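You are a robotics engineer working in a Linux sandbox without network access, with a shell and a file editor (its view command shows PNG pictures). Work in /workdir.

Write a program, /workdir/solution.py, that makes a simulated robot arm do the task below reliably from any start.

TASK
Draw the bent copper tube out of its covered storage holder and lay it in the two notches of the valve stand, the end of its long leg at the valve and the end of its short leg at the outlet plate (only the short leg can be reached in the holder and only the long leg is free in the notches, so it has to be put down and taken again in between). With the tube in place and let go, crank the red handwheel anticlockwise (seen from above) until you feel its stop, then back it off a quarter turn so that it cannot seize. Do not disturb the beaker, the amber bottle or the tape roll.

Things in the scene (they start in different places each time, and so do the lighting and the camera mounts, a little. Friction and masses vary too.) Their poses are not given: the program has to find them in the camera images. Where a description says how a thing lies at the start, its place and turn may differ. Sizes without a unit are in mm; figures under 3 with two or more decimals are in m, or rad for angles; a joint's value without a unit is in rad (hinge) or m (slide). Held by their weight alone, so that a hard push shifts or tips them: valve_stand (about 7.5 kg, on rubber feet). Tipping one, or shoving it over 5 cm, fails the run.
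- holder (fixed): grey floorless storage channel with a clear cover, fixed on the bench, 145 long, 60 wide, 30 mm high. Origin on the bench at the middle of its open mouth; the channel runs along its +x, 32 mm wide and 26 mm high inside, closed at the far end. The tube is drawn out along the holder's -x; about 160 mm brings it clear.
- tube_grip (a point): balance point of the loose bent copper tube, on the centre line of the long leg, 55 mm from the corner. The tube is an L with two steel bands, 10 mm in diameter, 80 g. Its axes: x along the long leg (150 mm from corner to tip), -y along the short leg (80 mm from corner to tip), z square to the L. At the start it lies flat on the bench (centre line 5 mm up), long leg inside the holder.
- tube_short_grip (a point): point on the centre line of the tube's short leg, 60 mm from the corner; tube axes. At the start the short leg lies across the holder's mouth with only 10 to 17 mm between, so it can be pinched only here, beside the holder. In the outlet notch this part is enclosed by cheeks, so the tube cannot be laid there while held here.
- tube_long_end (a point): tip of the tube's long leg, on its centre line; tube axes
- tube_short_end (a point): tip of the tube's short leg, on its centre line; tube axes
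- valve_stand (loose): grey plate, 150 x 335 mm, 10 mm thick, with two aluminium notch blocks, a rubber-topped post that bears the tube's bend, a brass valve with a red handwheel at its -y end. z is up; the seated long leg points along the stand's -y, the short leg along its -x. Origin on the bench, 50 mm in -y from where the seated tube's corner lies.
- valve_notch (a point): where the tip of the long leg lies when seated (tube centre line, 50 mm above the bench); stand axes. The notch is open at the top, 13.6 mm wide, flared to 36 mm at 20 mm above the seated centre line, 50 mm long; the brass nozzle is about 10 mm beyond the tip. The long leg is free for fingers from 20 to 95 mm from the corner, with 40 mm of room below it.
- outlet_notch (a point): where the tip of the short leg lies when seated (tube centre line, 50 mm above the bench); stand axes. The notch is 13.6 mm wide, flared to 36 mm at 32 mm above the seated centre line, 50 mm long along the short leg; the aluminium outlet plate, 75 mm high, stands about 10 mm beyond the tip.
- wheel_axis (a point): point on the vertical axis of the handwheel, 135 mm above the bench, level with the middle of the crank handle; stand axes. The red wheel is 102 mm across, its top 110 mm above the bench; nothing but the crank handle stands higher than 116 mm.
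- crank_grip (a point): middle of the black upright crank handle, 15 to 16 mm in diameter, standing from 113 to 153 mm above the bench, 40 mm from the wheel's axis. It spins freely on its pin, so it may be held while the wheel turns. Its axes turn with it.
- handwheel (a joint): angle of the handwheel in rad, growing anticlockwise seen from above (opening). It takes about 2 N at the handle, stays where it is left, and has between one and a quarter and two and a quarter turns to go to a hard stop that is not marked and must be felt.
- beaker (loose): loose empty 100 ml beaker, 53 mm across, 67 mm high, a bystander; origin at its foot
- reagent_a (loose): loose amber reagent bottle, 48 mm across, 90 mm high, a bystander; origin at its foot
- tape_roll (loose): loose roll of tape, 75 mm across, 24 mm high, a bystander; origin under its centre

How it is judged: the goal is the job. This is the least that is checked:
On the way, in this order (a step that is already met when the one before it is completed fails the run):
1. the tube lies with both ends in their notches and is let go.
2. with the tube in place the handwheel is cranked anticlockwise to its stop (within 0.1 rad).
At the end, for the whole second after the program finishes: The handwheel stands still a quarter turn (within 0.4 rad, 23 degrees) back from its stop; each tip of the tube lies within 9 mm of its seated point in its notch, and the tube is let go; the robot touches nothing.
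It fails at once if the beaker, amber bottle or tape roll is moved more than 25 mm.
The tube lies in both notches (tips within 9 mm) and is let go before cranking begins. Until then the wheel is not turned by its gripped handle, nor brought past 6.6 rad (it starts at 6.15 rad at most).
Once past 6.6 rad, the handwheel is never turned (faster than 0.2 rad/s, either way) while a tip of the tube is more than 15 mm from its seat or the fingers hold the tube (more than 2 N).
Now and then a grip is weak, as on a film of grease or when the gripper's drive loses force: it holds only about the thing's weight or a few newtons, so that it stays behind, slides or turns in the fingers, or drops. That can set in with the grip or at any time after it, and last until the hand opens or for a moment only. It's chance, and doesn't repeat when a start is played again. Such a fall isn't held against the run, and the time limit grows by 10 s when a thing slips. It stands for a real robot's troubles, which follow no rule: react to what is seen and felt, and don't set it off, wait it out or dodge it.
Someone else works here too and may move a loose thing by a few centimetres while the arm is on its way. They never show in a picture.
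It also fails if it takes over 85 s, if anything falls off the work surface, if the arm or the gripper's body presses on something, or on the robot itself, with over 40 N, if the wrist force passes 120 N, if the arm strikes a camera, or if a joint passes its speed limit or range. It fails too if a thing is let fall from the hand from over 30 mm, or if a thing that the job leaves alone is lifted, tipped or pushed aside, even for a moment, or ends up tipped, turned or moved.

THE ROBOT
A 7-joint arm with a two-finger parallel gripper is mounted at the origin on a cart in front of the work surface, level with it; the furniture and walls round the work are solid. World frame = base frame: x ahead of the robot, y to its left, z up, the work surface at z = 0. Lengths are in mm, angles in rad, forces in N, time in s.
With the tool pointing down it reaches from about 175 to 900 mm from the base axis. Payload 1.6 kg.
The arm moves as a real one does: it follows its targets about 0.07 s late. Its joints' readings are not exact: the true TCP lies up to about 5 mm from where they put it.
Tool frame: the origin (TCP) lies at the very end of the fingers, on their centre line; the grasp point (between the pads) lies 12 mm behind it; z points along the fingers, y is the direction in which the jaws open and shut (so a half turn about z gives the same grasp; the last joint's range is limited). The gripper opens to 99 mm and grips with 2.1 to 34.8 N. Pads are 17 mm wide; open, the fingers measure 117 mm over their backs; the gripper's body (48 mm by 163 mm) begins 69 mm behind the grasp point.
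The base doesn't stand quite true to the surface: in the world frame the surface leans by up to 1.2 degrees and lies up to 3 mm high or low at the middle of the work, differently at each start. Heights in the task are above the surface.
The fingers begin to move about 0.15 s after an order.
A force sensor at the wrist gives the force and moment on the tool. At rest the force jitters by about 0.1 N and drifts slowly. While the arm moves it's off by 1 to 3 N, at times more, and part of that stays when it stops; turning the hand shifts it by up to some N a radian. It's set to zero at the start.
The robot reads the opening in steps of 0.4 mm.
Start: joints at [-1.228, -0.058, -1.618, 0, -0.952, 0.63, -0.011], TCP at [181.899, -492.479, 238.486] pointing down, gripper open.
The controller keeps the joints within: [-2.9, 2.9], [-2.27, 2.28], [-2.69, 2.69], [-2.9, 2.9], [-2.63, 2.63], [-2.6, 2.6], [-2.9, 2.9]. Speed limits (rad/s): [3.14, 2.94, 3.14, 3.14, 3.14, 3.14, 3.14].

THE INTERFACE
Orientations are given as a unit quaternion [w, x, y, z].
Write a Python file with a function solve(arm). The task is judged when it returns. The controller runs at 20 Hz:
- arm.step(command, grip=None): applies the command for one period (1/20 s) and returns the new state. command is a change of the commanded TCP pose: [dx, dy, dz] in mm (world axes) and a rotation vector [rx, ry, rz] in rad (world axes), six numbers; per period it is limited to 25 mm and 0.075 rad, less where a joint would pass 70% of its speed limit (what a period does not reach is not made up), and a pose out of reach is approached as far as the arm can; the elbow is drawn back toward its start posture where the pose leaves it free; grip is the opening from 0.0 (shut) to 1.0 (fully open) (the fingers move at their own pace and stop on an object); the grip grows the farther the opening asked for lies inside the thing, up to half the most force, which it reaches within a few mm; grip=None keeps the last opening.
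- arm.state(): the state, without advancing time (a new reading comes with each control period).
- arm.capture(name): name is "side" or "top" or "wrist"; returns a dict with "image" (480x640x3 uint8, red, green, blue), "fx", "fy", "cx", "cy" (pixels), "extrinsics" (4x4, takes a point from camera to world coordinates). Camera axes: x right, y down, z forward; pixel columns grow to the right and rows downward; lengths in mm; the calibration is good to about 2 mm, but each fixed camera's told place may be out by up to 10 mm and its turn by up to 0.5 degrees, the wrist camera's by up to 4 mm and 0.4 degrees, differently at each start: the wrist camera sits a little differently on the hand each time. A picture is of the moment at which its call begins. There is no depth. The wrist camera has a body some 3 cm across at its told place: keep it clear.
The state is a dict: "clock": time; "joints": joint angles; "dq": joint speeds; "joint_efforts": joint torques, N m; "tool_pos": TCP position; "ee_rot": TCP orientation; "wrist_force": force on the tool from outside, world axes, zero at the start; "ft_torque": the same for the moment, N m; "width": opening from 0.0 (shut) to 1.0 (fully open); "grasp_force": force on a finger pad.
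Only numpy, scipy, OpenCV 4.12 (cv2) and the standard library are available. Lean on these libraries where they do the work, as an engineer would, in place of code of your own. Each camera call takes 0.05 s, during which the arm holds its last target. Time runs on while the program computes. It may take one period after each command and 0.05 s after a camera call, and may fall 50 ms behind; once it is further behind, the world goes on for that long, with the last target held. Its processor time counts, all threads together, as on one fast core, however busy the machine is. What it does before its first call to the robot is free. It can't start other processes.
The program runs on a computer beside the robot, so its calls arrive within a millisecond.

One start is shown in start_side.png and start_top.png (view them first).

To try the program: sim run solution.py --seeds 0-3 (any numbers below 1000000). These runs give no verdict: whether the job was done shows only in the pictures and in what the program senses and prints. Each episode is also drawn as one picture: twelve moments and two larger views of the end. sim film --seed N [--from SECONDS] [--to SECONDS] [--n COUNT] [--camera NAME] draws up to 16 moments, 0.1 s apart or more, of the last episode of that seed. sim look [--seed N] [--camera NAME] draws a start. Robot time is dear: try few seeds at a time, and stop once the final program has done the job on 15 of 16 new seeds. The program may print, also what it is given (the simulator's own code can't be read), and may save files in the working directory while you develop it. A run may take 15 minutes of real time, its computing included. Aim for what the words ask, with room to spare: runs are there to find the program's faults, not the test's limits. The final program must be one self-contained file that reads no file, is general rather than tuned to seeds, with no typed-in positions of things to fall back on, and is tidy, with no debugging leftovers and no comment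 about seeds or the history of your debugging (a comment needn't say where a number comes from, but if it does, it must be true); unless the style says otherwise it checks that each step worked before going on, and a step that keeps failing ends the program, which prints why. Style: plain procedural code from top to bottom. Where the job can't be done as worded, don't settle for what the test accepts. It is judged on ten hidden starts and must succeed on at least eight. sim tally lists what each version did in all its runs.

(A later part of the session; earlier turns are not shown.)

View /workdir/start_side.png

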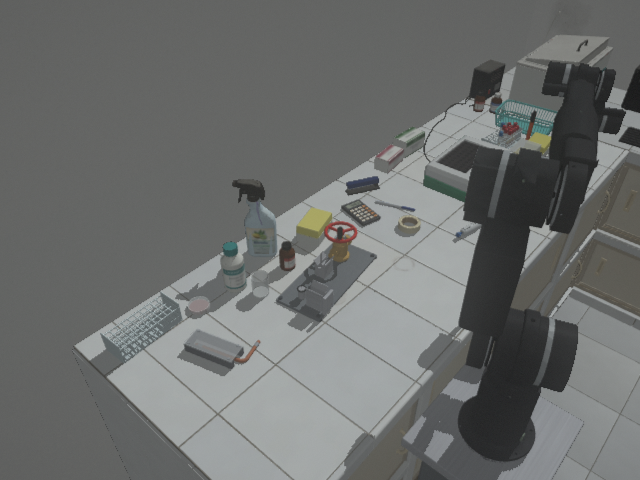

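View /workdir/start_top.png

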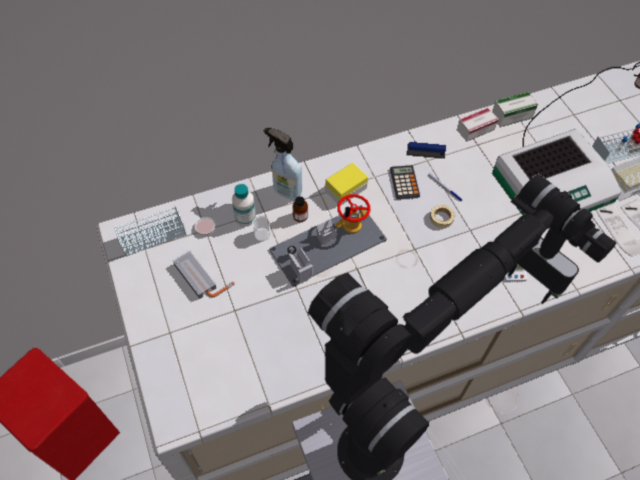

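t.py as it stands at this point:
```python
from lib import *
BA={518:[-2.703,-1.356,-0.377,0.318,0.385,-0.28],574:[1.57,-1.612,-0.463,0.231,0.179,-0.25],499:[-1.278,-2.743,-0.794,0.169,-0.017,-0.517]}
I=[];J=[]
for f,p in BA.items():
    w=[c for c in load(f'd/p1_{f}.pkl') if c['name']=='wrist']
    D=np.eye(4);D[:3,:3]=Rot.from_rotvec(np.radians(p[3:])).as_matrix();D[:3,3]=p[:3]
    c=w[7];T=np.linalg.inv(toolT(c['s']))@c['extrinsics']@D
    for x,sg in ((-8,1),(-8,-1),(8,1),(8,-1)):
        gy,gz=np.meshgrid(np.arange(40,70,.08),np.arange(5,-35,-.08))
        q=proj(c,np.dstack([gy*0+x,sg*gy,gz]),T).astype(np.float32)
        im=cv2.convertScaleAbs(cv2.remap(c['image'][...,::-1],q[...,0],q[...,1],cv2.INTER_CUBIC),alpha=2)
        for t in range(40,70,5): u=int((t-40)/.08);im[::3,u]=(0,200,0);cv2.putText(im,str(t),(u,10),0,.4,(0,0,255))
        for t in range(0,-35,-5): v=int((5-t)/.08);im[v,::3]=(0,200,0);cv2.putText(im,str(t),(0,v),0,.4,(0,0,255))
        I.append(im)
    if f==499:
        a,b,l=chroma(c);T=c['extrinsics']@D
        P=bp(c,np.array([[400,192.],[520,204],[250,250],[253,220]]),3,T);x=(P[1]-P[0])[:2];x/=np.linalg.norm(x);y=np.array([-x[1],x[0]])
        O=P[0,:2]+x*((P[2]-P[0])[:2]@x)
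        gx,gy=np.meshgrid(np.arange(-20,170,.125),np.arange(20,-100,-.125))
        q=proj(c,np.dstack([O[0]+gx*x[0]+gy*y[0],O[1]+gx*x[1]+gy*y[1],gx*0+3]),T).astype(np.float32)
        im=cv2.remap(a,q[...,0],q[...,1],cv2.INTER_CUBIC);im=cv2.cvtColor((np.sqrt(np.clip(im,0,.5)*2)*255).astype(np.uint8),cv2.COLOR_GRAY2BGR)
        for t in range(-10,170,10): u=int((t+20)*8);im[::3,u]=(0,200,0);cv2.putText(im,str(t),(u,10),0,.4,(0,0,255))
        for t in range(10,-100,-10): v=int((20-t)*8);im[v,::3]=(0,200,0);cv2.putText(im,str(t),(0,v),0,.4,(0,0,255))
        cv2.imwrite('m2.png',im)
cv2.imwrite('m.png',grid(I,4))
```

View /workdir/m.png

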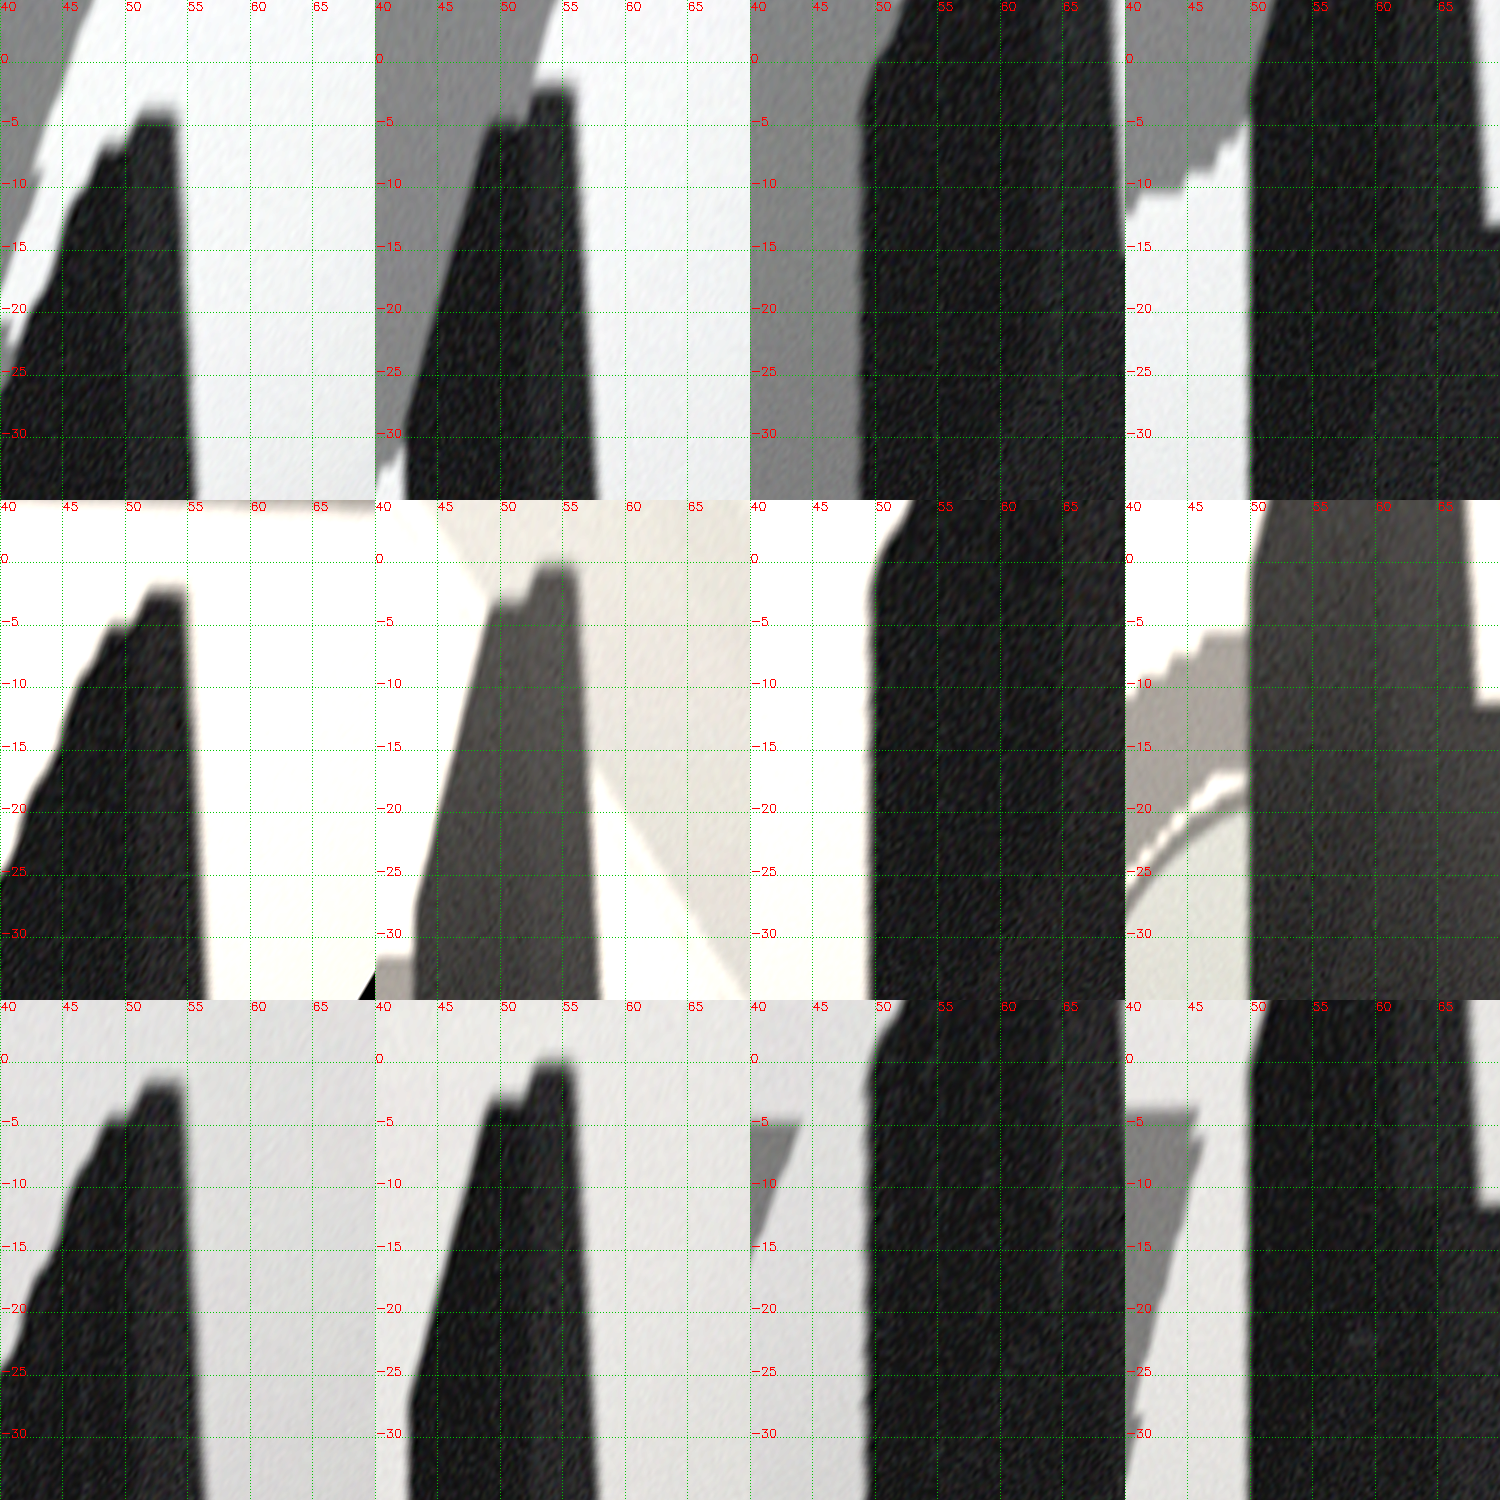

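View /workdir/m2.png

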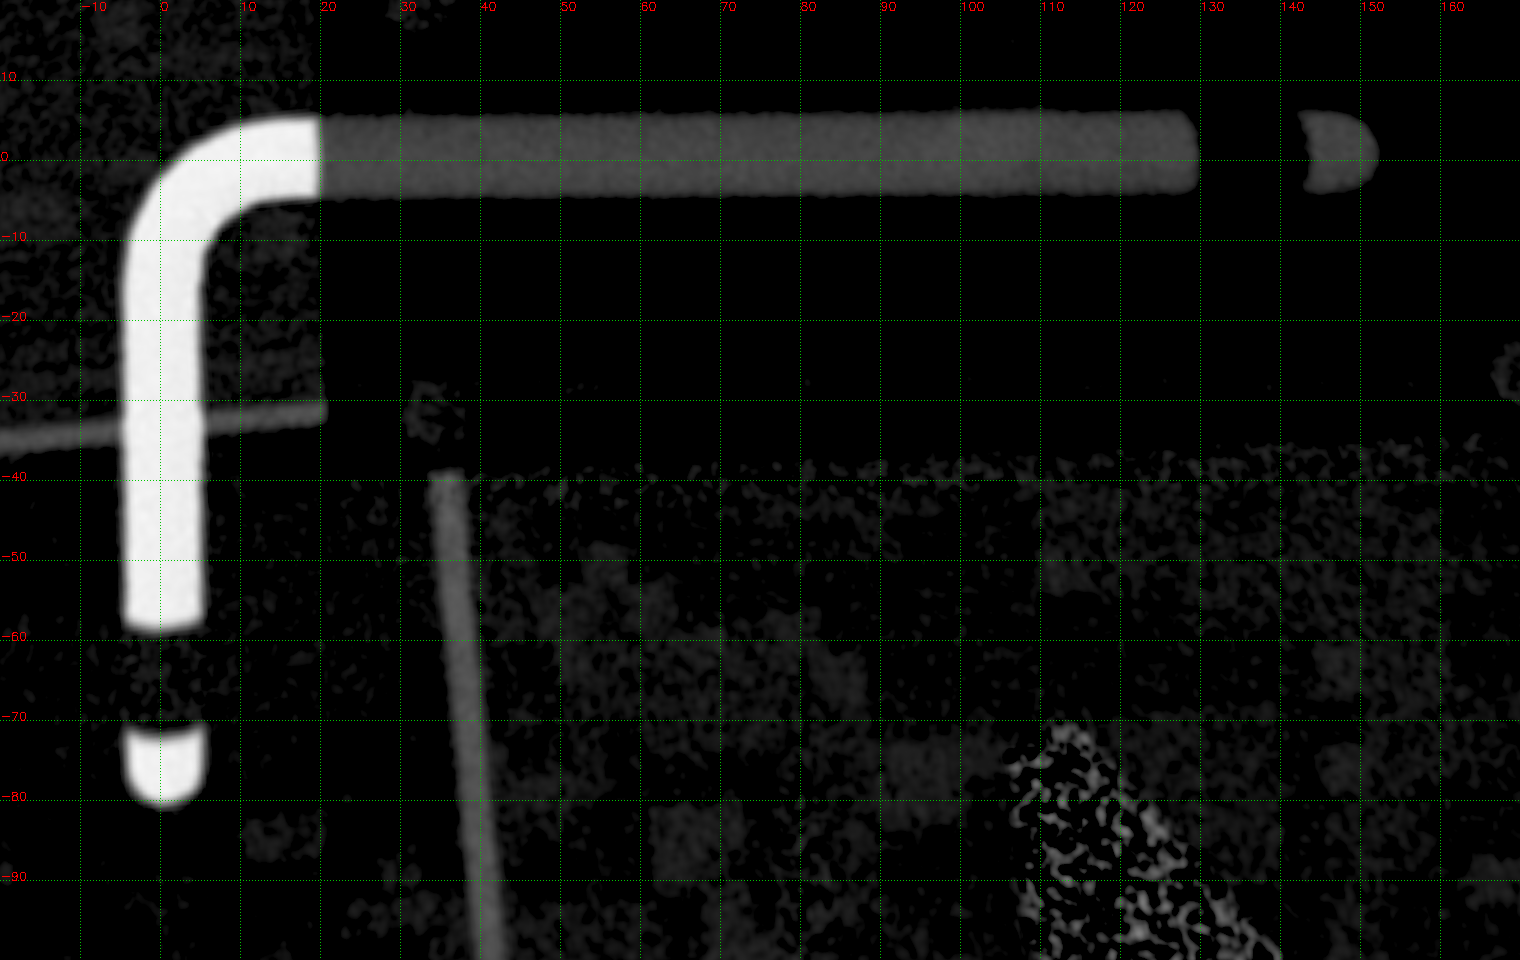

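```bash
cd /workdir; cat > vis.py <<'E'
"""Draw the copper tube out of its holder, lay it in the valve stand, open the valve.

Lengths are in mm, angles in rad, forces in N.  A pose is (x, y, z, yaw, pitch, roll).
The tube's frame is at its corner.  The stand's frame is on the bench, under the seated
corner.  The hand's frame is at the TCP, with z up and x toward the wrist camera.
"""
from types import SimpleNamespace

import cv2
import numpy as np
from scipy.optimize import least_squares
from scipy.spatial.transform import Rotation

PERIOD = 0.05
FULL_OPENING = 99.0
HAND_TO_TOOL = np.diag([-1.0, 1.0, -1.0, 1.0])
WORK_AREA = np.array([[180.0, -600.0], [900.0, 650.0]])

TUBE_RADIUS = 5.0
LONG_LEG, SHORT_LEG, BEND_RADIUS = 150.0, 80.0, 15.0
TUBE_TIPS = np.array([[LONG_LEG, 0, 0], [0, -SHORT_LEG, 0]])
SEAT = np.array([0, 0, 50, -np.pi / 2, 0, 0])      # the seated tube, in the stand's frame
WHEEL = np.array([0.0, -220.0, 105.0])             # middle of the rim, in the stand's frame
RIM_RADIUS, CRANK_RADIUS = 45.2, 40.0

REDNESS, BRIGHTNESS = 0, 1                         # the picture layers that edges are sought in


class Failure(Exception):
    """A step that cannot be completed."""


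# ---------------------------------------------------------------- poses

def pose_of(x=0.0, y=0.0, z=0.0, yaw=0.0):
    return np.array([x, y, z, yaw, 0.0, 0.0])


def to_matrix(pose):
    matrix = np.eye(4)
    matrix[:3, :3] = Rotation.from_euler("ZYX", pose[3:]).as_matrix()
    matrix[:3, 3] = pose[:3]
    return matrix


def to_pose(matrix):
    return np.r_[matrix[:3, 3], Rotation.from_matrix(matrix[:3, :3]).as_euler("ZYX")]


def compose(frame, pose):
    """The world pose of something that has `pose` within `frame`."""
    return to_pose(to_matrix(frame) @ to_matrix(pose))


def relative(frame, pose):
    """The pose within `frame` of something that has `pose` in the world."""
    return to_pose(np.linalg.inv(to_matrix(frame)) @ to_matrix(pose))


def transform(frame, points):
    matrix = to_matrix(frame)
    return np.asarray(points) @ matrix[:3, :3].T + matrix[:3, 3]


def at_height(pose, z):
    """The same place and heading, level, at height z."""
    return pose_of(pose[0], pose[1], z, pose[3])


def wrap(angle):
    return (angle + np.pi) % (2 * np.pi) - np.pi


def unit(vectors):
    return vectors / np.linalg.norm(vectors, axis=-1, keepdims=True)


def bearing(angle):
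    """Horizontal unit vector(s) at the given angle(s)."""
    return np.stack([np.cos(angle), np.sin(angle), np.zeros_like(angle)], axis=-1)


def tip_distance(tube, other):
    """How far apart two poses of the tube put its tips, at most."""
    return np.linalg.norm(transform(tube, TUBE_TIPS) - transform(other, TUBE_TIPS), axis=1).max()


# ---------------------------------------------------------------- outline models
# A model has one row per outline point: position (3), tangent (3), radius of the rounded
# body about it, picture layer, and polarity.  The outline lies to the left of the tangent
# as the camera sees it; polarity is +1 where the layer rises to that side, -1 where it falls.

def outline(points, tangents, radius, layer, polarity):
    points, tangents = np.broadcast_arrays(points, tangents)
    return np.c_[points, unit(tangents), np.tile([radius, layer, polarity], (len(points), 1))]


def line(start, end, count, *style):
    return outline(np.linspace(start, end, count), np.subtract(end, start), *style)


def arc(centre, radius, start, end, count, *style):
    """Clockwise tangents, so that the outline is on the outside."""
    angles = np.linspace(start, end, count)
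    return outline(centre + radius * bearing(angles), bearing(angles - np.pi / 2), *style)


def both_sides(model):
    return np.r_[model, model * [1, 1, 1, -1, -1, -1, 1, 1, 1]]


def tube_model():
    """The copper parts: the steel bands, 8 to 22 mm from each tip, are left out."""
    style = (TUBE_RADIUS, REDNESS, -1)
    return np.r_[
        both_sides(line((18, 0, 0), (LONG_LEG - 26, 0, 0), 28, *style)),
        both_sides(line((0, -18, 0), (0, 26 - SHORT_LEG, 0), 14, *style)),
        both_sides(arc((BEND_RADIUS, -BEND_RADIUS, 0), BEND_RADIUS, np.pi / 2, np.pi, 8, *style)),
        arc((LONG_LEG - TUBE_RADIUS, 0, 0), 0, -0.7, 0.7, 8, *style),
        arc((0, TUBE_RADIUS - SHORT_LEG, 0), 0, -2.3, -0.9, 8, *style)]


def stand_model():
    light_outside, dark_outside = (0, BRIGHTNESS, 1), (0, BRIGHTNESS, -1)
    return np.r_[
        both_sides(arc(WHEEL, RIM_RADIUS, 0, 6.15, 48, 4.7, REDNESS, -1)),
        arc((-4.4, -4.4, 44), 13.2, 0, 6.05, 28, *light_outside),           # post
        line((55, 35, 9), (55, -280, 9), 32, *light_outside),               # plate
        line((-95, -280, 9), (-95, -40, 9), 24, *light_outside),
        line((45, -290, 9), (-85, -290, 9), 14, *light_outside),
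        line((-20, 45, 9), (45, 45, 9), 8, *light_outside),
        line((21, -105, 70), (21, -149, 70), 10, *dark_outside),            # valve notch
        line((-21, -149, 70), (-21, -105, 70), 10, *dark_outside),
        line((-19, -102, 69), (-10, -102, 60), 5, *dark_outside),
        line((10, -102, 60), (19, -102, 69), 5, *dark_outside),
        line((-10, -152, 60), (-19, -152, 69), 5, *dark_outside),
        line((19, -152, 69), (10, -152, 60), 5, *dark_outside),
        line((-35, -21, 81), (-79, -21, 81), 10, *dark_outside)]            # outlet notch


def finger_model():
    """The open fingers in the hand's frame: back, tip, pad's end and pad's far edge."""
    style = (0, BRIGHTNESS, 1)
    left = np.r_[line((8, 56.8, 30), (8, 55.4, 4), 12, *style),
                 line((8, 54.7, 1), (8, 53, 1), 4, *style),
                 line((5, 49.5, 1.5), (-6, 49.5, 1.5), 8, *style),
                 line((-8, 49.6, 5), (-8, 49.6, 30), 12, *style)]
    return np.r_[left, left * [1, -1, 1, -1, 1, -1, 1, 1, 1]]


TUBE_MODEL, STAND_MODEL, FINGER_MODEL = tube_model(), stand_model(), finger_model()


# ---------------------------------------------------------------- pictures

def make_view(picture, shift=0.0):
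    """Add log-colour layers, which shadows and the tint of the light hardly affect."""
    logs = np.log(cv2.GaussianBlur(picture["image"].astype(np.float32), (0, 0), 0.8) + 6)
    red, green, blue = cv2.split(logs)
    brightness = (red + green + blue) / 3
    redness, yellowness = red - green, green - blue
    bench = brightness[::8, ::8] > np.percentile(brightness[::8, ::8], 60)
    redness -= np.median(redness[::8, ::8][bench])
    yellowness -= np.median(yellowness[::8, ::8][bench])
    extrinsics = np.asarray(picture["extrinsics"])
    return SimpleNamespace(
        layers=(redness, brightness), yellowness=yellowness,
        focal=np.array([picture["fx"], picture["fy"]]),
        centre=np.array([picture["cx"], picture["cy"]]),
        rotation=extrinsics[:3, :3], origin=extrinsics[:3, 3] + shift)


def project(view, points):
    local = (points - view.origin) @ view.rotation
    return view.centre + view.focal * local[..., :2] / np.maximum(local[..., 2:], 1.0)


def rays_through(view, pixels):
    flat = (pixels - view.centre) / view.focal
    return unit(np.c_[flat, np.ones(len(flat))] @ view.rotation.T)


def sample(layer, pixels, border=cv2.BORDER_REPLICATE):
    return cv2.remap(layer, pixels.astype(np.float32), None, cv2.INTER_LINEAR, borderMode=border)


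def find_edges(view, model, pose, reach):
    """Seek each outline point's edge within `reach` pixels of where `pose` puts it.

    Returns the model rows that are in the picture, the rays through their edges, and the
    edges' strengths (1 for a clear edge).
    """
    matrix = to_matrix(pose)
    points = model[:, :3] @ matrix[:3, :3].T + matrix[:3, 3]
    outward = unit(np.cross(model[:, 3:6] @ matrix[:3, :3].T, points - view.origin))
    points = points + outward * model[:, 6:7]
    pixels = project(view, points)
    seen = ((pixels > 3) & (pixels < np.array(view.yellowness.shape[::-1]) - 4)).all(axis=1)
    if not seen.any():
        return model[:0], np.zeros((0, 3)), np.zeros(0)
    model, pixels = model[seen], pixels[seen]
    normals = unit(project(view, points[seen] + outward[seen]) - pixels)
    steps = np.arange(-reach - 1.5, reach + 1.6, 0.25)
    scan = pixels[:, None] + normals[:, None] * steps[:, None]
    profiles = np.where(model[:, 7:8] == REDNESS, sample(view.layers[REDNESS], scan) / 0.04,
                        sample(view.layers[BRIGHTNESS], scan) / 0.12)
    slopes = (profiles[:, 12:] - profiles[:, :-12]) * model[:, 8:9]
    steps = steps[6:-6]
    best = (slopes * (1 - 0.3 * (steps / reach) ** 2)).argmax(axis=1)
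    strength = np.clip(slopes[np.arange(len(best)), best], 0, 1)
    return model, rays_through(view, pixels + normals * steps[best, None]), strength


def fit_model(views, model, guess, spread, reaches=(12, 6, 3)):
    """Fit a model's pose to the edges in the views; `spread` is the guess's uncertainty.

    Returns the pose and its quality: the share of outline points in view that lie on an
    edge, counted for the model's x and y directions apart, whichever is less.
    """
    pose = guess
    for reach in reaches:
        found = [find_edges(view, model, pose, reach) for view in views]
        rows, rays, strength = (np.concatenate(part) for part in zip(*found))
        origins = np.repeat([view.origin for view in views], [len(f[0]) for f in found], axis=0)
        clear = strength > 0.4
        if clear.sum() < 12:
            return guess, 0.0

        def misses(trial):
            matrix = to_matrix(trial)
            outward = unit(np.cross(rows[:, 3:6] @ matrix[:3, :3].T, rays))
            offsets = origins - rows[:, :3] @ matrix[:3, :3].T - matrix[:3, 3]
            return (offsets * outward).sum(axis=1) - rows[:, 6]

        def residuals(trial):
            scaled = misses(trial)[clear] / (0.17 * reach)
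            return np.r_[np.sign(scaled) * np.sqrt(np.log1p(scaled ** 2)), (trial - guess) / spread]

        pose = least_squares(residuals, pose, method="lm", x_scale=[1, 1, 1, 0.01, 0.01, 0.01],
                             ftol=1e-3, max_nfev=60).x
    on_edge = clear & (np.abs(misses(pose)) < 1.0)
    along_x = np.abs(rows[:, 3]) > np.abs(rows[:, 4])
    return pose, min(on_edge[part].sum() / max(part.sum(), 5) for part in (along_x, ~along_x))


def match_shape(view, likeness, z, centre_line, yaws):
    """Find a thin flat shape at height z in a map of how like its colour each pixel is.

    Returns the best pose and its score, which is 1 where the whole shape shows.
    """
    cell = 3.0
    height, width = likeness.shape
    corners = rays_through(view, np.array([[0, 0], [width, 0], [0, height], [width, height]]))
    footprint = view.origin + corners * (z - view.origin[2]) / np.minimum(corners[:, 2:], -0.05)
    low, high = np.clip([footprint.min(axis=0)[:2], footprint.max(axis=0)[:2]], *WORK_AREA)
    xs, ys = np.meshgrid(np.arange(low[0], high[0] + cell, cell),
                         np.arange(low[1], high[1] + cell, cell))
    plan = sample(likeness, project(view, np.dstack([xs, ys, np.full_like(xs, z)])),
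                  cv2.BORDER_CONSTANT)
    plan = cv2.morphologyEx(plan, cv2.MORPH_TOPHAT, np.ones((7, 7)))
    plan = cv2.GaussianBlur(plan, (0, 0), 0.8)
    best_pose, best_score = None, -1.0
    for yaw in yaws:
        cells = np.rint(transform(pose_of(yaw=yaw), centre_line)[:, :2] / cell).astype(int)
        first = np.minimum(cells.min(axis=0), 0)
        kernel = np.zeros((np.maximum(cells.max(axis=0), 0) - first + 1)[::-1], np.float32)
        np.add.at(kernel, tuple((cells - first).T[::-1]), 1 / len(cells))
        scores = cv2.filter2D(plan, -1, kernel, anchor=tuple((-first).tolist()),
                              borderType=cv2.BORDER_CONSTANT)
        _, score, _, (column, row) = cv2.minMaxLoc(scores)
        if score > best_score:
            best_pose, best_score = pose_of(xs[row, column], ys[row, column], z, yaw), score
    return best_pose, best_score


def wheel_red(view):
    redness = view.layers[REDNESS]
    return np.clip((redness - 2 * np.maximum(view.yellowness, 0) - 0.1) / 0.4, 0, 1)


def spot_wheel(view):
    """Rough position of the middle of the rim, or None."""
    rim = RIM_RADIUS * bearing(np.linspace(0, 2 * np.pi, 96, endpoint=False))
    pose, score = match_shape(view, wheel_red(view), WHEEL[2], rim, [0.0])
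    return pose[:3] if score > 0.25 else None


def spot_tube(view, z):
    """Rough pose of the tube if it lies level at height z, or None."""
    redness = view.layers[REDNESS]
    copper_hue = (np.abs(view.yellowness - 0.6 * redness) < 0.06 + 0.25 * redness)
    copper = np.clip(redness / 0.25, 0, 1) * (copper_hue & (view.layers[BRIGHTNESS] > 3.4))
    pose, score = match_shape(view, copper, z, TUBE_MODEL[:, :3], np.radians(range(0, 360, 5)))
    return pose if score > 0.2 else None


def fit_stand(view, guess):
    """The stand's pose near a guess, or None."""
    pose, quality = fit_model([view], STAND_MODEL, guess, [20, 20, 8, 0.1, 0.008, 0.008])
    return pose if quality > 0.45 else None


def see_stand(view):
    """The stand's pose from a view of its wheel and plate, or None."""
    wheel = spot_wheel(view)
    if wheel is None:
        return None
    guesses = [compose(pose_of(*wheel, yaw), pose_of(*-WHEEL))
               for yaw in np.radians(range(0, 360, 3))]
    body = STAND_MODEL[STAND_MODEL[:, 7] == BRIGHTNESS]
    scores = [find_edges(view, body, guess, 7)[2].sum() for guess in guesses]
    for index in np.argsort(scores)[:-4:-1]:
        stand = fit_stand(view, guesses[index])
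        if stand is not None:
            return stand
    return None


def see_crank(view, stand):
    """The crank's angle in the stand's frame: that of the spoke with the black handle."""
    angles = np.radians(np.arange(0, 360, 0.5))
    spokes = WHEEL + bearing(angles)[:, None] * np.linspace(16, 34, 10)[:, None]
    red = sample(wheel_red(view), project(view, transform(stand, spokes))).mean(axis=1)
    first = np.angle((red * np.exp(3j * angles)).sum()) / 3
    candidates = first + 2 * np.pi / 3 * np.arange(3)
    handle = np.concatenate([5 * bearing(np.arange(8) * np.pi / 4) + (0, 0, z)
                             for z in (20, 32, 45)])
    points = WHEEL + CRANK_RADIUS * bearing(candidates)[:, None] + handle
    pixels = project(view, transform(stand, points))
    shade = np.percentile(sample(view.layers[BRIGHTNESS], pixels) + sample(wheel_red(view), pixels),
                          75, axis=1)
    darkest, second = np.sort(shade)[:2]
    return candidates[shade.argmin()] if second - darkest > 0.2 else None
E
cat > tv.py <<'E'
import time,lib,vis
from vis import *
cv2.setNumThreads(1)
def draw(c,v,model,pose,im=None):
    im=cv2.convertScaleAbs(c['image'][...,::-1],alpha=1.4) if im is None else im
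    M=to_matrix(pose);P=transform(pose,model[:,:3]);n=unit(np.cross(model[:,3:6]@M[:3,:3].T,P-v.origin))
    for u in project(v,P+n*model[:,6:7]): cv2.circle(im,tuple(int(k*8) for k in u),8,(0,255,0),-1,cv2.LINE_AA,3)
    return im
if __name__=='__main__':
  I=[]
  for f in (518,574,499):
    o=lib.load(f'd/p1_{f}.pkl');w=[c for c in o if c['name']=='wrist']
    for c in o[:2]:
        t=time.time();v=make_view(c);print(c['name'],spot_wheel(v),spot_tube(v,5),time.time()-t)
    for k in (0,4,7):
        c=w[k];H=to_pose(lib.toolT(c['s'])@HAND_TO_TOOL);v=make_view(c)
        p,q=fit_model([v],FINGER_MODEL,H,[4,4,4,.005,.001,.001],(16,8,3));d=relative(H,p);print('fing',d,q)
    sh=-d[:3]
    for k,c in enumerate(w[:8]):
        H=lib.toolT(c['s'])@HAND_TO_TOOL;v=make_view(c,H[:3,:3]@sh);t=time.time()
        if k<5:
            s=see_stand(v) if k in (0,3,4) else fit_stand(v,s)
            print(k,s,round(time.time()-t,2),end=' ')
            if s is not None:
                print(fit_model([v],STAND_MODEL,s,[20,20,8,.1,.008,.008])[1],see_crank(v,s))
                if k in(2,3):I.append(draw(c,v,STAND_MODEL,s))
            else: s=s0;print()
            s0=s
        else:
            g=spot_tube(v,5);p,q=fit_model([v],TUBE_MODEL,g,[20,20,6,.2,.01,.01]);print(k,g[:4],p,q,round(time.time()-t,2))
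    I.append(draw(c,v,FINGER_MODEL,to_pose(H),draw(c,v,TUBE_MODEL,p)))
  cv2.imwrite('m.png',lib.grid(I))
E
python3 tv.py
```

View /workdir/m.png

```text
top [ 588. -318.  105.] [510.    375.      5.      0.087   0.      0.   ] 0.5971226692199707
side [ 570. -291.  105.] [492.    387.      5.      0.087   0.      0.   ] 0.5817792415618896
fing [-2.25  -1.66   2.91   0.005  0.     0.   ] 1.0
fing [-2.274 -1.716  2.787  0.005  0.     0.   ] 1.0
fing [-2.403 -1.72   2.447  0.006  0.     0.   ] 1.0
0 [637.487 -90.268  -0.623  -0.227   0.001   0.014] 0.13 0.8508771929824561 4.358564265651468
1 [636.412 -90.716  -1.7    -0.228   0.002   0.018] 0.02 0.8088235294117647 None
2 [635.948 -90.995  -1.359  -0.229  -0.002   0.02 ] 0.01 0.8909090909090909 None
3 [636.599 -90.946  -0.49   -0.227  -0.      0.014] 0.12 0.8640776699029126 4.358104224777136
4 [634.069 -90.798  -0.629  -0.228   0.007   0.021] 0.12 0.9090909090909091 4.354995871068953
5 [495.607 382.148   5.      0.087] [496.065 381.607   5.555   0.085  -0.     -0.   ] 1.0 0.16
6 [496.074 380.966   5.      0.087] [496.848 380.696   7.736   0.082   0.002   0.001] 1.0 0.11
7 [496.12  376.851   5.      0.087] [497.952 378.751   7.354   0.086  -0.006  -0.   ] 1.0 0.11
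top [ 639. -198.  105.] [579.   279.     5.     5.76   0.     0.  ] 0.583641767501831
side [ 645. -216.  105.] [585.   261.     5.     5.76   0.     0.  ] 0.5668528079986572
fing [-1.633  2.086  1.242  0.     0.     0.   ] 0.9375
fing [-1.738  2.167  2.065  0.005  0.     0.   ] 1.0
fing [-1.743  2.173  1.978  0.004  0.     0.   ] 1.0
0 [646.985  12.227  -4.956   0.008   0.02    0.004] 0.13 0.8333333333333334 1.9845169698820615
1 [646.171  11.476  -5.712   0.007   0.017   0.006] 0.01 0.7692307692307693 2.0943951023931953
2 [646.069  11.321  -5.72    0.007   0.017   0.008] 0.01 0.7884615384615384 None
3 [646.441  11.359  -4.866   0.01    0.016   0.   ] 0.09 0.8351648351648352 1.9826510064291285
4 [644.368  10.371  -5.05    0.009   0.02    0.006] 0.1 0.8421052631578947 1.9853743257866299
5 [586.924 266.419   5.      5.76 ] [584.366 266.333  -3.292   5.773   0.002  -0.003] 1.0 0.13
6 [587.294 264.893   5.      5.76 ] [585.097 265.768  -0.814   5.772   0.001  -0.006] 1.0 0.08
7 [588.59  267.298   5.      5.76 ] [586.719 263.929  -1.404   5.775   0.008  -0.01 ] 1.0 0.07
top [ 540. -189.  105.] [495.    237.      5.      6.196   0.      0.   ] 0.5065574645996094
side [ 537. -171.  105.] [492.    249.      5.      6.196   0.      0.   ] 0.4347872734069824
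fing [-3.185 -1.14   0.888 -0.001 -0.    -0.   ] 1.0
fing [-3.102 -1.14   0.898 -0.001 -0.    -0.   ] 1.0
fing [-3.149 -1.182  0.796 -0.001  0.    -0.   ] 1.0
0 [516.651  35.718  -2.266   0.051   0.001   0.01 ] 0.08 0.7894736842105263 2.4456253632819567
1 [515.284  35.973  -3.668   0.049   0.003   0.016] 0.01 0.7878787878787878 None
2 None 0.01 
3 [533.321  26.686  -3.048   0.051   0.      0.012] 0.07 0.826530612244898 2.445375036990173
4 [532.443  24.806  -3.747   0.05   -0.001   0.012] 0.07 0.868421052631579 2.4466423048960175
5 [476.307 237.564   5.      6.196] [475.273 237.56   -0.074   6.191   0.003  -0.002] 1.0 0.1
6 [476.817 239.064   5.      6.196] [475.847 237.627   2.386   6.19    0.003  -0.002] 1.0 0.07
7 [476.429 236.296   5.      6.196] [478.292 236.567   3.008   6.19   -0.013   0.008] 1.0 0.07
```

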